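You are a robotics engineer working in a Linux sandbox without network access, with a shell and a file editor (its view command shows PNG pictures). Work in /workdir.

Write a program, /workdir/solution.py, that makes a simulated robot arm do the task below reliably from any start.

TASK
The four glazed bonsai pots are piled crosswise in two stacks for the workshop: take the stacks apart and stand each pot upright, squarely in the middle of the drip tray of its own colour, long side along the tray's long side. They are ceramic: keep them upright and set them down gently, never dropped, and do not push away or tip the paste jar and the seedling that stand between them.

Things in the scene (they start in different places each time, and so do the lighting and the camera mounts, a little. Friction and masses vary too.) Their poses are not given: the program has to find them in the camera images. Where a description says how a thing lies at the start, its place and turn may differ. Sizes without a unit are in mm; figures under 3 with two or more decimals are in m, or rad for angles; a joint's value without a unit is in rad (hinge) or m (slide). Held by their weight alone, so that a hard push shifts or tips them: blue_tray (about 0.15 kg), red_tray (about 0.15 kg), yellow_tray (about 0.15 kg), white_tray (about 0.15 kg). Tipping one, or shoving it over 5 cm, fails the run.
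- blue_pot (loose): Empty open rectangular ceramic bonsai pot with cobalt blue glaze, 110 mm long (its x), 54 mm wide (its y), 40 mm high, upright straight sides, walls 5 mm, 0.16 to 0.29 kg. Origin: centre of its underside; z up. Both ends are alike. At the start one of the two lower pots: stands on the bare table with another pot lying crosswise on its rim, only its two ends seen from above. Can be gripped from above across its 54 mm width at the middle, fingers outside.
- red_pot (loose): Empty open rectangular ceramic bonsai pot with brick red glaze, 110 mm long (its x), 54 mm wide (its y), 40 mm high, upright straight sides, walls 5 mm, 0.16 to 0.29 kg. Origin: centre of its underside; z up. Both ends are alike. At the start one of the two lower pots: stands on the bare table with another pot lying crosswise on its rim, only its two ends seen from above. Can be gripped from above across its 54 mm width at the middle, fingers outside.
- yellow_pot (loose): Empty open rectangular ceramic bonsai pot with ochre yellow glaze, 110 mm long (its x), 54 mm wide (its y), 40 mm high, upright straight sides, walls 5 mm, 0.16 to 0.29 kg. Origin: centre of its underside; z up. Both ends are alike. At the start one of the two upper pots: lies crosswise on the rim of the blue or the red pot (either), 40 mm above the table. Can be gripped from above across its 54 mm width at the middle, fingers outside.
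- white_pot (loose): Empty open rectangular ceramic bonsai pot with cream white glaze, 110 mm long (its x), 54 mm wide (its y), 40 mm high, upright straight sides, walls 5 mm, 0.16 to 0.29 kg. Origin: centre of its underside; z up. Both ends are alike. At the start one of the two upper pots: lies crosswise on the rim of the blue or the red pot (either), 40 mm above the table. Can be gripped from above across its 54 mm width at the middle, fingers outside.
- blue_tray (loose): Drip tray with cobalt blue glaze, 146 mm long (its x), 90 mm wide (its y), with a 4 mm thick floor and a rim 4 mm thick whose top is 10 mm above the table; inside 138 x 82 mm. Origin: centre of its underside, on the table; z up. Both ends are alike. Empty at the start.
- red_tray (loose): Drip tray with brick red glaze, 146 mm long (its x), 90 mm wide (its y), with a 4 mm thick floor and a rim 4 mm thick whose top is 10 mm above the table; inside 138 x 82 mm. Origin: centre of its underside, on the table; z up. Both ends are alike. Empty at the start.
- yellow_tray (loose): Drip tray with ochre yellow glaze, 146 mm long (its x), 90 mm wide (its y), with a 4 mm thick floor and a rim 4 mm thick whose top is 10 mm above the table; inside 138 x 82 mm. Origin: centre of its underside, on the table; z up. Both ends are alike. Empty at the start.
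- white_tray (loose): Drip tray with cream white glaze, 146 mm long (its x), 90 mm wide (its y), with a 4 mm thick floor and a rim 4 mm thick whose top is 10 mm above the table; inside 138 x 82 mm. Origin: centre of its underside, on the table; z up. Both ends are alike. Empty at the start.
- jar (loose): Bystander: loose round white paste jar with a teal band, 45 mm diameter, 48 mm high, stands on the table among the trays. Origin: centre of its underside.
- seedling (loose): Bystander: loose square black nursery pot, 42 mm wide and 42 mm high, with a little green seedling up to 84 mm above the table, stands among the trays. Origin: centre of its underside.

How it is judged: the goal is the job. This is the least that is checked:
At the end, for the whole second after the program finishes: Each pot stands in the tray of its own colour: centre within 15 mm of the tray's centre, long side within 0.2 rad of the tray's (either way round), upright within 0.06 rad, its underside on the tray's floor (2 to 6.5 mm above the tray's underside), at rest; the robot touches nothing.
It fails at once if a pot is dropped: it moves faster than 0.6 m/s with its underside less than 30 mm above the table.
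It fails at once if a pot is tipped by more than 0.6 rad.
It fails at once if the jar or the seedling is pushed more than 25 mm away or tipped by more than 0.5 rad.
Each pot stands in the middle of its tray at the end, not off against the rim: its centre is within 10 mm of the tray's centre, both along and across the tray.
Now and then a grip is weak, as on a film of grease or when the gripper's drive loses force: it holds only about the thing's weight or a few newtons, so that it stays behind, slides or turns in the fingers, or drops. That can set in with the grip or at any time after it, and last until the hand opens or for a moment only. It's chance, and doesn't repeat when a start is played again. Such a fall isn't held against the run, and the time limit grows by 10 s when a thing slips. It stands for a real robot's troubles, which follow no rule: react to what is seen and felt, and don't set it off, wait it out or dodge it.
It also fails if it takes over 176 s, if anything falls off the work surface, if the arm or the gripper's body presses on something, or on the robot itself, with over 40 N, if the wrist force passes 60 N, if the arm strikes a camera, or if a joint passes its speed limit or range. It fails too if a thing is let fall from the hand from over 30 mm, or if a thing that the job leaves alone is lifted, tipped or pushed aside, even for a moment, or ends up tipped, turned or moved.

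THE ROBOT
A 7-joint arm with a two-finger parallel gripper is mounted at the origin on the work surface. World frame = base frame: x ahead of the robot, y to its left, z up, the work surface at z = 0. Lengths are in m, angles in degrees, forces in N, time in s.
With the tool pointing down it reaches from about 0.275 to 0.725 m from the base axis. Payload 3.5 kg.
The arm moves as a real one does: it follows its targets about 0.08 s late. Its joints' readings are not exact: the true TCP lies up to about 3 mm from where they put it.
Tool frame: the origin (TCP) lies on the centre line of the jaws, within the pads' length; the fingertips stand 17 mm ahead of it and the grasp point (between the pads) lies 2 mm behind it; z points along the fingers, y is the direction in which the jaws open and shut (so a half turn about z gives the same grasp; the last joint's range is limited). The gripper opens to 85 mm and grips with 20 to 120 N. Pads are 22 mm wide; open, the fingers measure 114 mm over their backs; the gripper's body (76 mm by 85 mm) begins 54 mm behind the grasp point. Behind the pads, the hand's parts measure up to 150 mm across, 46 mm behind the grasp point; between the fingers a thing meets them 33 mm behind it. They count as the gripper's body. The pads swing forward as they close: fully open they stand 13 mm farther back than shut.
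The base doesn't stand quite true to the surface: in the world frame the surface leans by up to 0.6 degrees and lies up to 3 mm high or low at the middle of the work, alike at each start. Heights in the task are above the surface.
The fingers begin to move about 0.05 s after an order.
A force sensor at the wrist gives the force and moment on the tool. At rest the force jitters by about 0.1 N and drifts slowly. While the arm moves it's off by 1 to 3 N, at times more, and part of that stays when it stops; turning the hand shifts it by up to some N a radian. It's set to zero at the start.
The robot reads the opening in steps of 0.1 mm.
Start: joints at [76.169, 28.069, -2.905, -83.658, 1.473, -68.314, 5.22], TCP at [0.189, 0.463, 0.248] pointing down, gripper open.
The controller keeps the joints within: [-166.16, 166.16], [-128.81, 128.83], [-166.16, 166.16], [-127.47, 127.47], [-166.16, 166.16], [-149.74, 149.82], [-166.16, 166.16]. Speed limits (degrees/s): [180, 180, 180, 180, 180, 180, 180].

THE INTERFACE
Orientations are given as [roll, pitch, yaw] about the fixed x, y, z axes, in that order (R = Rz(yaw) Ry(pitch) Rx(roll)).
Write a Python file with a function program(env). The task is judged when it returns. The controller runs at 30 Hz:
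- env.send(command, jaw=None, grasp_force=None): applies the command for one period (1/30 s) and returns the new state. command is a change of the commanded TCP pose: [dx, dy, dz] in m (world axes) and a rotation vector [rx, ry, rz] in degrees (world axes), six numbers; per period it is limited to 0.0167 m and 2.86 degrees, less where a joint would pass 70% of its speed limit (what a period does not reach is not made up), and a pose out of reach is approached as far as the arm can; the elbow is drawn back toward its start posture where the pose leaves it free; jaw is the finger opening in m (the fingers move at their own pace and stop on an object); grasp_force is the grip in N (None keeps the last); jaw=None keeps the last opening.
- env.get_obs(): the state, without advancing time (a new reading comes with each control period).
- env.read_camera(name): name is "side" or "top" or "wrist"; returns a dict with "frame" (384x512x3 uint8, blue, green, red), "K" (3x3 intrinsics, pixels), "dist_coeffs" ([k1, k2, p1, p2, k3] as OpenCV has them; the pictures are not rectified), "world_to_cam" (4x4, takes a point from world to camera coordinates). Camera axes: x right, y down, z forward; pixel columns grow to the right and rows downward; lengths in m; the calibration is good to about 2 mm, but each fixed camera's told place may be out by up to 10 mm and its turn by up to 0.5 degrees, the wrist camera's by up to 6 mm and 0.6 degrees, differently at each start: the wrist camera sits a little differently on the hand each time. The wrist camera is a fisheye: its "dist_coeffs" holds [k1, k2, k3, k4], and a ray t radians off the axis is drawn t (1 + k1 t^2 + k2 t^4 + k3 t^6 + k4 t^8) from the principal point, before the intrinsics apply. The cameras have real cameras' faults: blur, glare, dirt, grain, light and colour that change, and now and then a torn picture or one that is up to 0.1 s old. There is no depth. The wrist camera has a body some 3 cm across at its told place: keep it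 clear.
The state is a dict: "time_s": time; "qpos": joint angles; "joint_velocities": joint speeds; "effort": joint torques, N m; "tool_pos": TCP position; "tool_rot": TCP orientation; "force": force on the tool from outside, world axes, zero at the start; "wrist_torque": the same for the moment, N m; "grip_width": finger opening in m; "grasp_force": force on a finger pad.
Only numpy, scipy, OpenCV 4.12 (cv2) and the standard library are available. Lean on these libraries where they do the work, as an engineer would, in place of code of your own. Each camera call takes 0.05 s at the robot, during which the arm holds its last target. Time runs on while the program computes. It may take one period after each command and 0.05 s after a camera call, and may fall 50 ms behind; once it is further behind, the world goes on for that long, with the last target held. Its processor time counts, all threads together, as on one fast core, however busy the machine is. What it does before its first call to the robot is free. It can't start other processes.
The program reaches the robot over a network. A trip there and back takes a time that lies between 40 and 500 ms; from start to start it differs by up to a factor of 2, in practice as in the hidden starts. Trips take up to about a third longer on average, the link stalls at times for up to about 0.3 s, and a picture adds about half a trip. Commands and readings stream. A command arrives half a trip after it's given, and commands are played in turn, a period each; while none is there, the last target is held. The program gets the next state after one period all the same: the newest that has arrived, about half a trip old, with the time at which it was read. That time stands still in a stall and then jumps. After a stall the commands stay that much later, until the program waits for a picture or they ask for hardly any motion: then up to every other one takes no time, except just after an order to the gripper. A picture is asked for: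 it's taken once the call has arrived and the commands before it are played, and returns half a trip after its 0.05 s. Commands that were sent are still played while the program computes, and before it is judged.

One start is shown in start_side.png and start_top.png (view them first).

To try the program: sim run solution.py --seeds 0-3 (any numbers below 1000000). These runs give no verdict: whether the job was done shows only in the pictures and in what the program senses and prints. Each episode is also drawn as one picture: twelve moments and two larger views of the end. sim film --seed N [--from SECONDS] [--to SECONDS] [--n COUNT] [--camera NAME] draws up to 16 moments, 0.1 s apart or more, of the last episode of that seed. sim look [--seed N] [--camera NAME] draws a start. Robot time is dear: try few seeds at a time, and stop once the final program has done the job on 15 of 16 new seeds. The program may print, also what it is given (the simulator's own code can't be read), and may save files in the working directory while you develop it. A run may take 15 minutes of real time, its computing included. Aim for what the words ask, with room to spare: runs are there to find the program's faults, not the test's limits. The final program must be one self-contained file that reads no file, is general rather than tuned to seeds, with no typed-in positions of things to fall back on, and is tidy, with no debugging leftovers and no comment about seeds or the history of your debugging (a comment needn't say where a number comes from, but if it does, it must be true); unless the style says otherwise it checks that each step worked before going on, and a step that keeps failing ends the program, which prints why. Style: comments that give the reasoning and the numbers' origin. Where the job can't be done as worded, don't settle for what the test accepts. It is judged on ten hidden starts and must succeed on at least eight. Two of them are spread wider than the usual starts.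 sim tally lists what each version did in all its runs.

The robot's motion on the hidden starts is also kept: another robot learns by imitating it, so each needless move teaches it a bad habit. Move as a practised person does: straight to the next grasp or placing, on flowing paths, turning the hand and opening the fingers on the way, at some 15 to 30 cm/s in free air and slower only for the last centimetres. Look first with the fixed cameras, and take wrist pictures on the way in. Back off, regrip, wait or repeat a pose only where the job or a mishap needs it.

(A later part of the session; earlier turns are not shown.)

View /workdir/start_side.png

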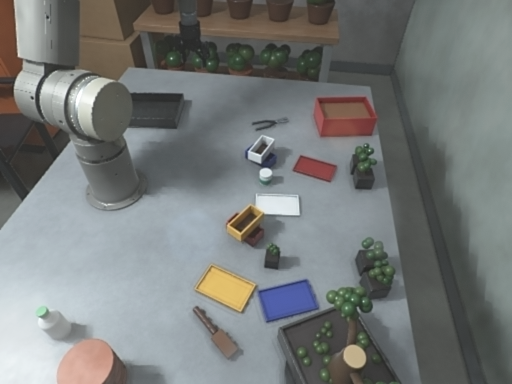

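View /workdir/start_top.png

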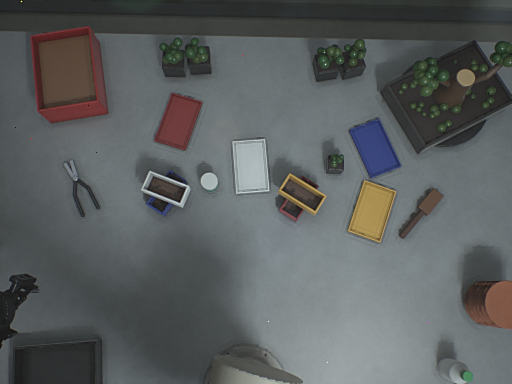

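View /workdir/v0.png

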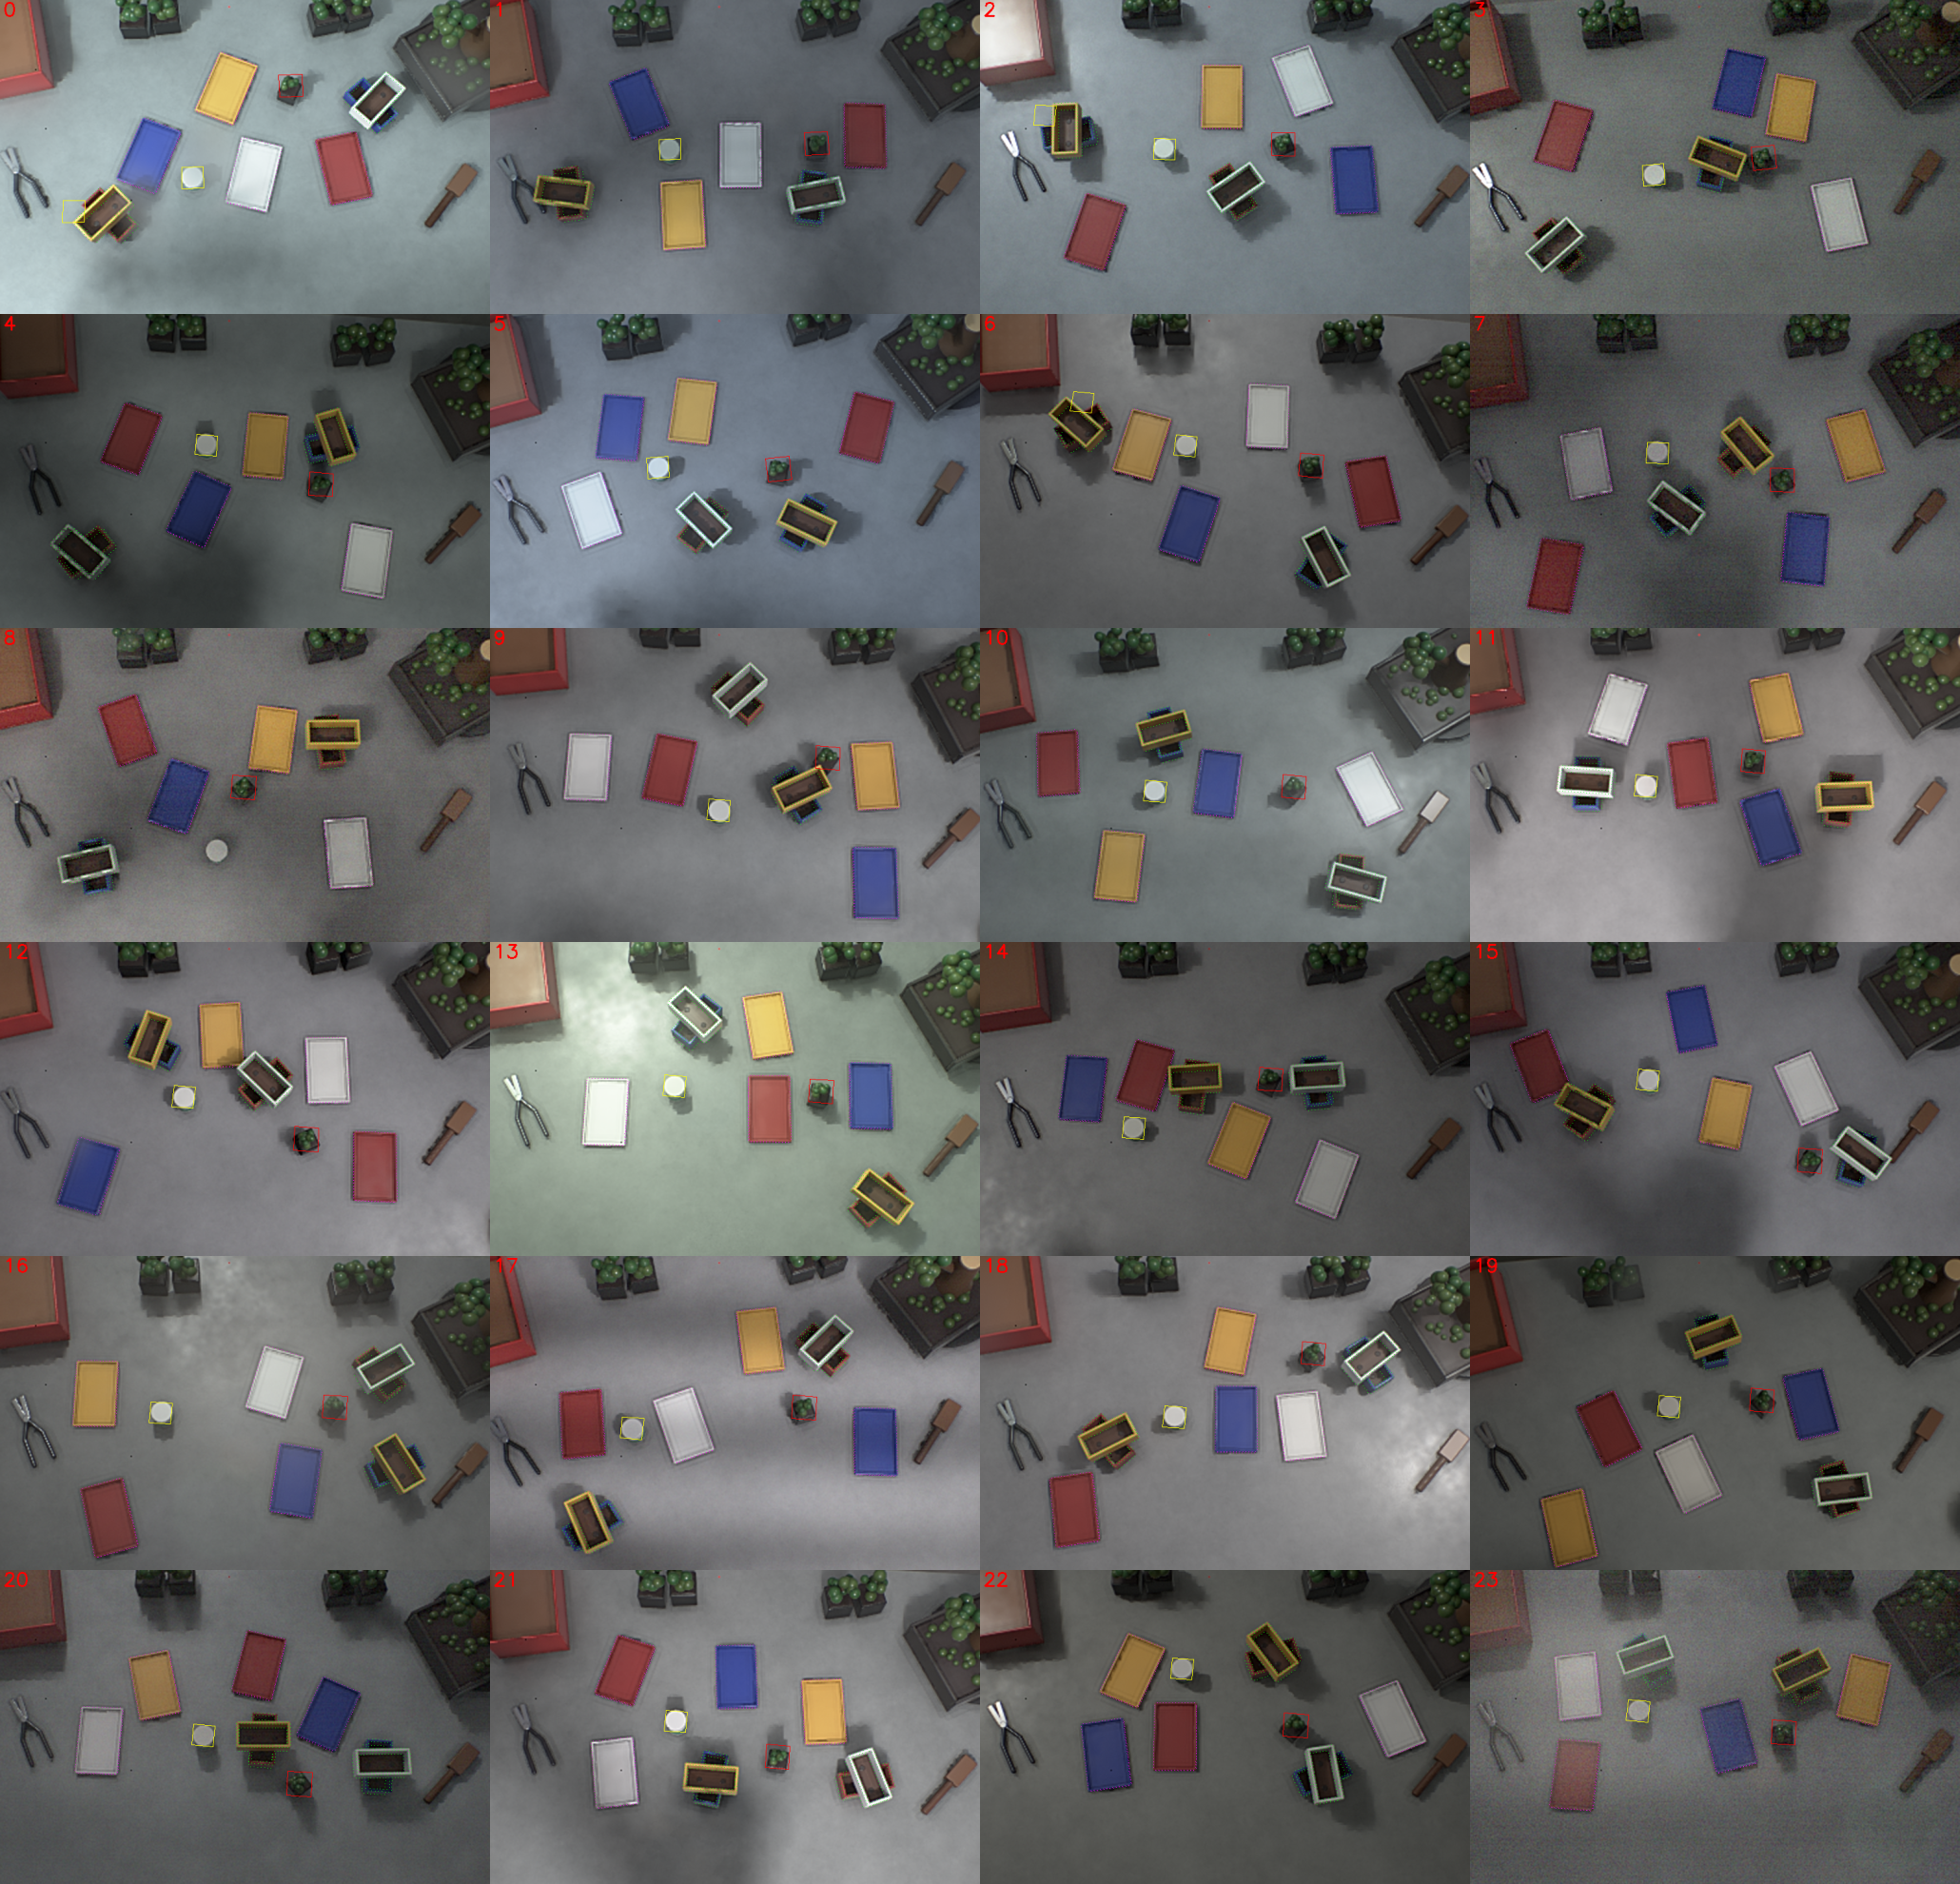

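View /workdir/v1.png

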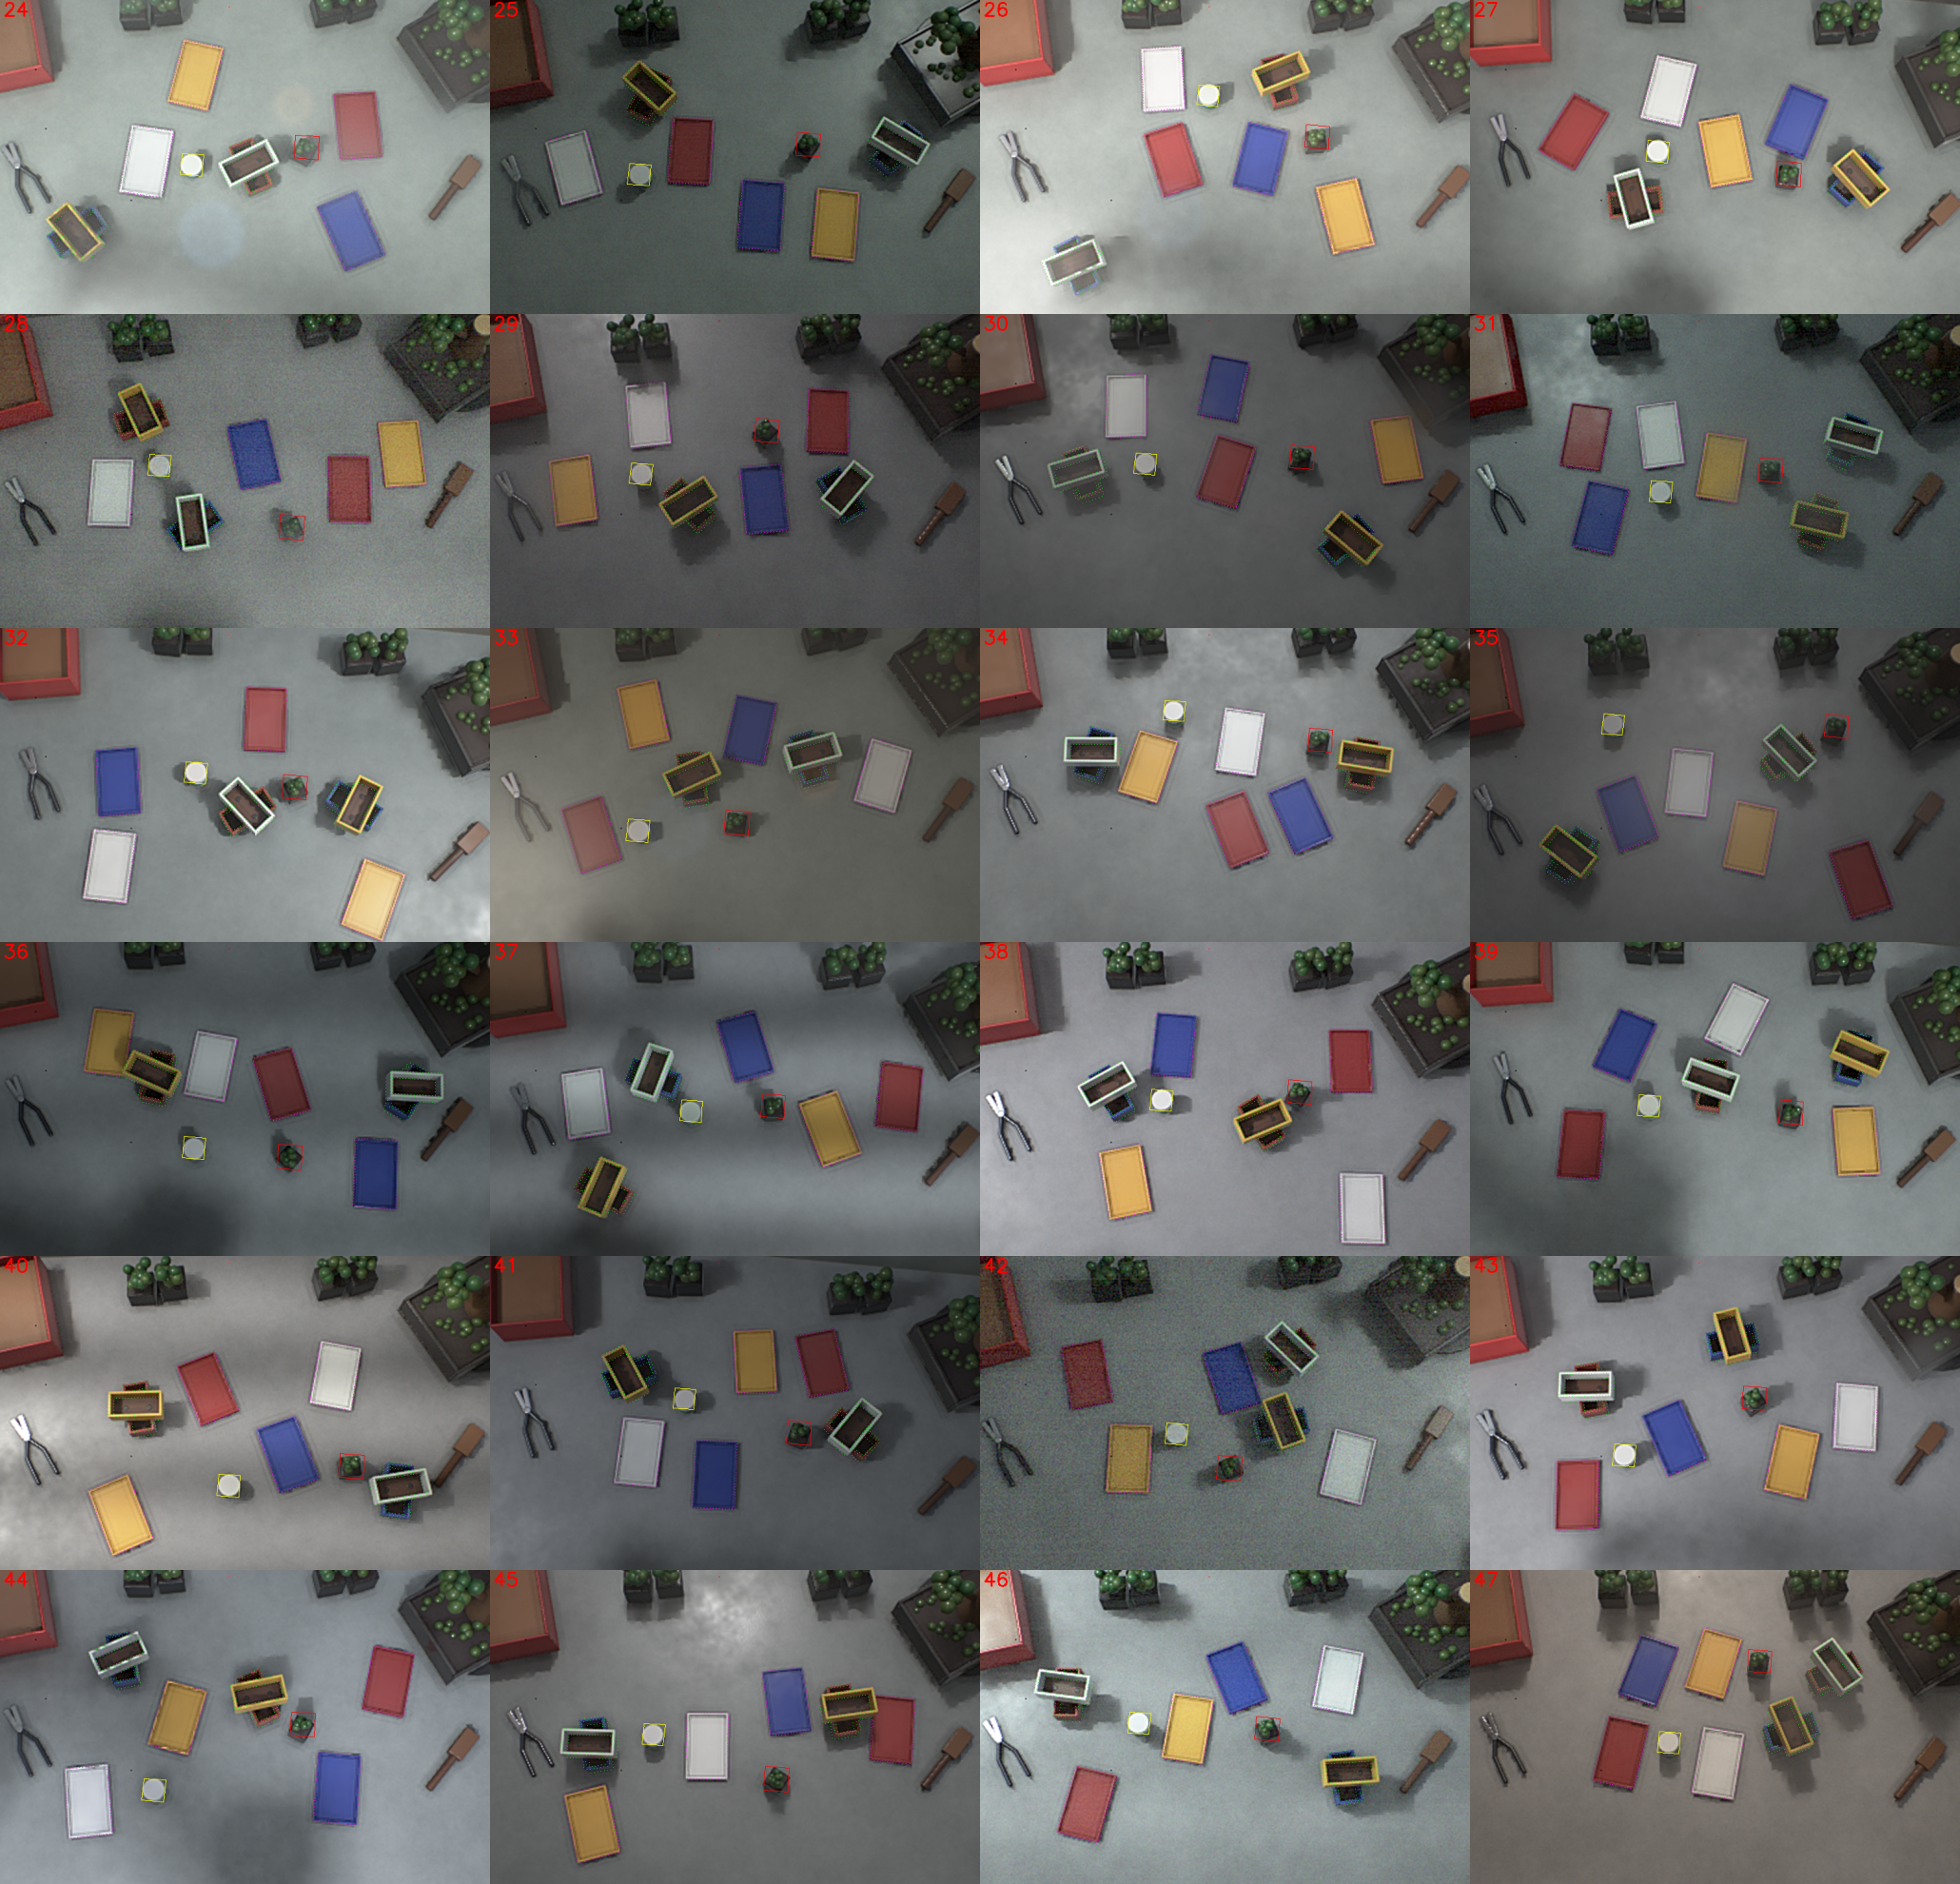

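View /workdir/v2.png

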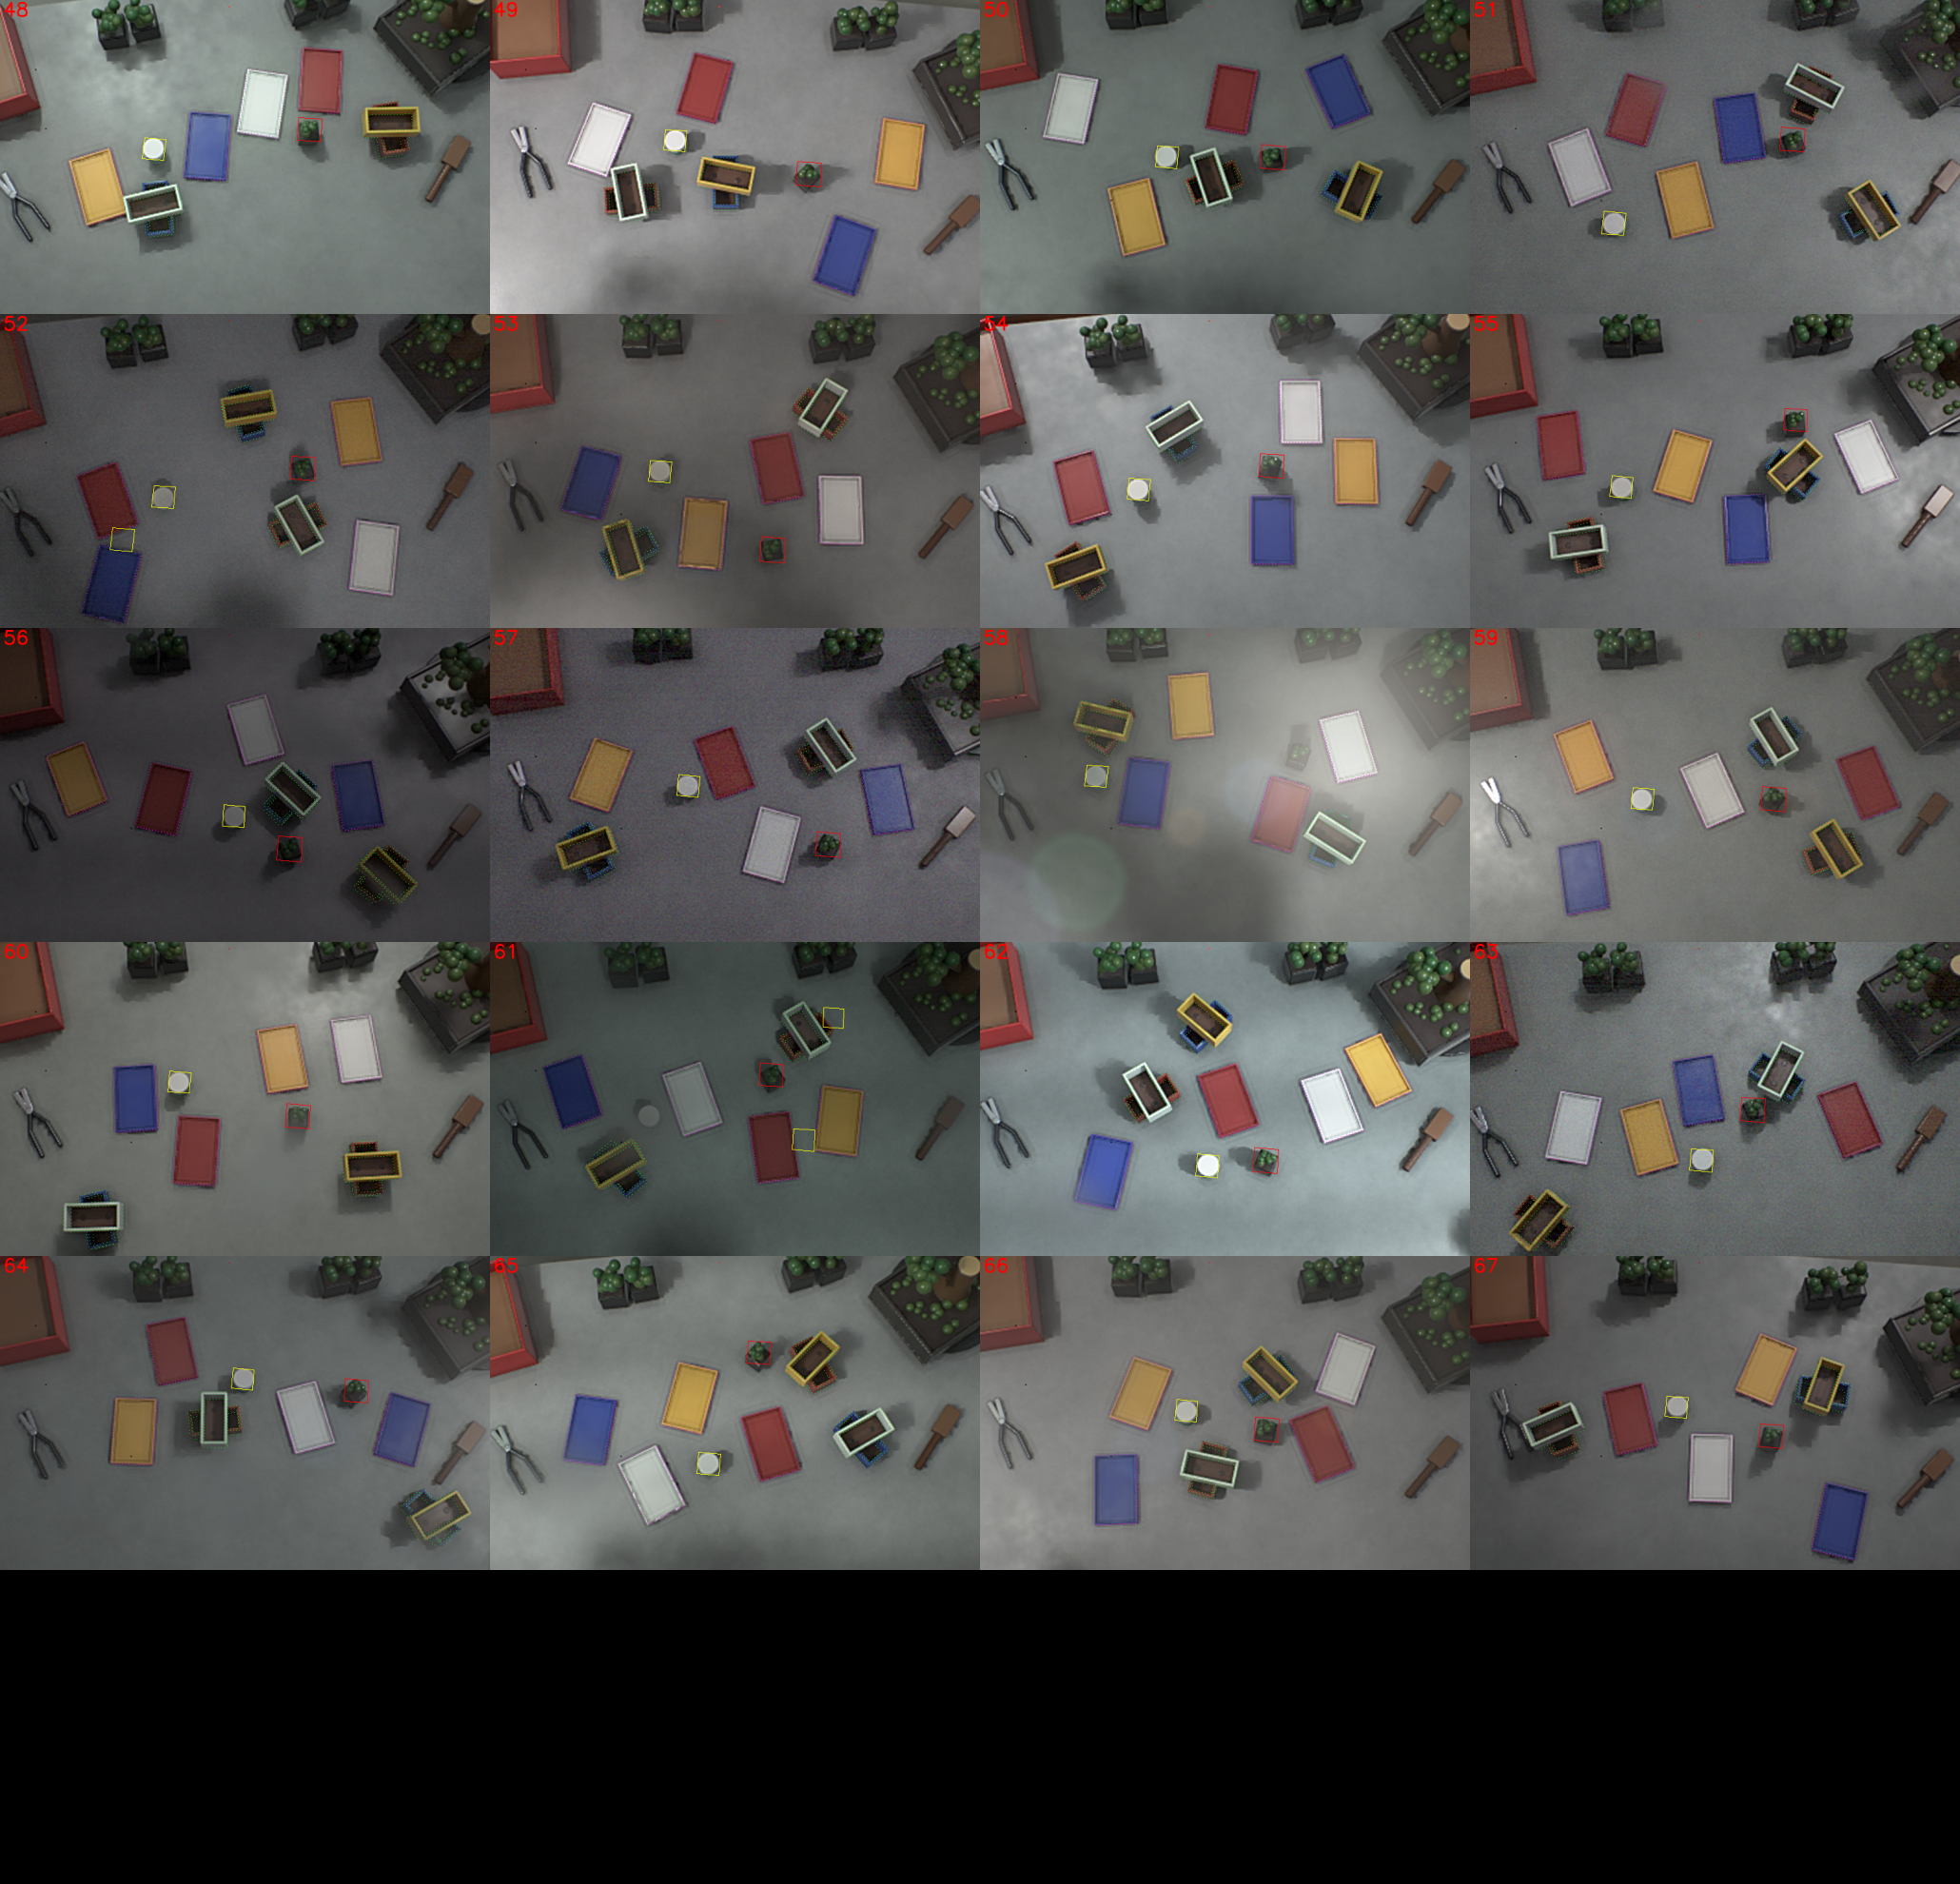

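```bash
cd /workdir; cat > t2.py <<'E'
import glob,pickle,time,cv2,numpy as np,part1 as S,dbg,sys,os
ds=[pickle.load(open(f,'rb'))['top'] for f in sorted(glob.glob('data/p_*'))]
for f in sorted(glob.glob('looks/top*')): ds.append(dict(ds[4],frame=cv2.imread(f)))
def rad(plan,k):
    x,y=np.mgrid[-9:10,-9:10]*S.CELL;r=np.hypot(x,y);out=[]
    for a in np.arange(8)*np.pi/4:
        w=np.maximum(np.cos(np.arctan2(y,x)-a),0)**6
        i=w*(r>.008)*(r<.021);o=w*(r>.025)*(r<.033)
        out.append(cv2.filter2D(plan,-1,np.float32(i/i.sum()-o/o.sum())))
    return np.sort(out,0)[:k].mean(0)
res={}
for i,c in enumerate(ds):
    p=S.Picture('top',c);sc=S.Scene(np.eye(4));sc.tool=S.pose((.19,.46,.25),(np.pi,0,0));ok=S.survey(sc,p)
    v=S.PlanView(p,p.told,(.48,0),(.34,.56),.048);v.keep_off(sc.boxes()[:8],.015)
    w=p.likeness('white');g=p.likeness('green')
    for n,im in(('jar',w),('s',g-w/2),('s2',g-w/4),('s3',g)):
      for k in (2,4):
        b=np.where(v.allowed,rad(S.sample(im,v.pixels),k),-9);at=np.unravel_index(b.argmax(),b.shape);s=b[at];b[np.linalg.norm(v.points-v.points[at],axis=-1)<.04]=-9
        a2=np.unravel_index(b.argmax(),b.shape)
        res.setdefault((n,k),[]).append((round(float(b.max()/s),2),i,round(float(s),2),v.points[at][:2].round(2).tolist(),v.points[a2][:2].round(2).tolist()))
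for k,r in res.items():print(k,sorted(r)[::-1][:6],min(x[2] for x in r))
E
python3 t2.py
```

```text
('jar', 2) [(0.95, 61, 0.16, [0.48, 0.18], [0.14, 0.56]), (0.49, 42, 0.38, [0.48, 0.1], [0.58, -0.08]), (0.48, 48, 0.37, [0.54, 0.2], [0.18, -0.55]), (0.47, 13, 0.19, [0.55, 0.14], [0.54, -0.22]), (0.42, 60, 0.34, [0.56, 0.15], [0.14, -0.56]), (0.41, 52, 0.25, [0.46, 0.17], [0.14, -0.54])] 0.16
('jar', 4) [(0.92, 61, 0.18, [0.14, 0.56], [0.48, 0.18]), (0.69, 13, 0.21, [0.55, 0.14], [0.56, -0.22]), (0.65, 52, 0.27, [0.46, 0.17], [0.37, 0.25]), (0.63, 48, 0.39, [0.54, 0.2], [0.18, -0.55]), (0.55, 14, 0.36, [0.46, 0.19], [0.52, 0.01]), (0.54, 42, 0.4, [0.48, 0.1], [0.59, -0.08])] 0.18
('s', 2) [(0.99, 9, 0.19, [0.26, 0.56], [0.62, -0.19]), (0.99, 3, 0.24, [0.25, 0.56], [0.54, -0.12]), (0.95, 38, 0.18, [0.18, 0.56], [0.57, -0.15]), (0.95, 28, 0.18, [0.42, -0.1], [0.32, -0.56]), (0.95, 10, 0.12, [0.48, 0.18], [0.55, -0.14]), (0.94, 61, 0.23, [0.6, -0.07], [0.3, -0.56])] 0.05
('s', 4) [(0.99, 28, 0.19, [0.32, -0.56], [0.42, -0.1]), (0.99, 4, 0.28, [0.24, 0.56], [0.52, -0.16]), (0.99, 1, 0.29, [0.24, 0.56], [0.56, -0.17]), (0.97, 58, 0.06, [0.2, 0.54], [0.27, -0.56]), (0.96, 38, 0.25, [0.56, -0.15], [0.19, 0.56]), (0.94, 31, 0.15, [0.44, 0.1], [0.54, -0.11])] 0.06
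('s2', 2) [(0.99, 49, 0.19, [0.51, -0.15], [0.24, 0.56]), (0.98, 11, 0.18, [0.21, 0.56], [0.6, -0.07]), (0.97, 60, 0.08, [0.51, -0.11], [0.18, 0.51]), (0.97, 31, 0.07, [0.44, 0.1], [0.55, -0.11]), (0.93, 54, 0.08, [0.56, -0.09], [0.14, 0.51]), (0.93, 23, 0.13, [0.22, 0.56], [0.54, -0.14])] 0.03
('s2', 4) [(1.0, 58, 0.03, [0.27, -0.56], [0.2, 0.54]), (0.97, 0, 0.17, [0.25, 0.56], [0.7, -0.12]), (0.94, 23, 0.15, [0.54, -0.14], [0.22, 0.56]), (0.89, 11, 0.23, [0.6, -0.07], [0.21, 0.56]), (0.82, 60, 0.1, [0.51, -0.11], [0.18, 0.51]), (0.82, 49, 0.23, [0.51, -0.15], [0.24, 0.56])] 0.03
('s3', 2) [(0.87, 58, 0.02, [0.27, 0.21], [0.33, 0.2]), (0.34, 37, 0.13, [0.53, -0.08], [0.49, 0.1]), (0.27, 1, 0.17, [0.56, -0.17], [0.54, 0.14]), (0.24, 42, 0.1, [0.42, -0.01], [0.14, 0.38]), (0.2, 25, 0.11, [0.58, -0.15], [0.45, 0.56]), (0.2, 23, 0.08, [0.54, -0.14], [0.29, -0.42])] 0.02
('s3', 4) [(0.84, 58, 0.02, [0.34, 0.21], [0.28, 0.21]), (0.33, 37, 0.17, [0.53, -0.08], [0.49, 0.1]), (0.32, 1, 0.18, [0.56, -0.17], [0.54, 0.14]), (0.31, 31, 0.06, [0.55, -0.11], [0.15, 0.56]), (0.24, 42, 0.13, [0.42, -0.01], [0.14, 0.38]), (0.17, 28, 0.11, [0.42, -0.1], [0.16, 0.52])] 0.02
```

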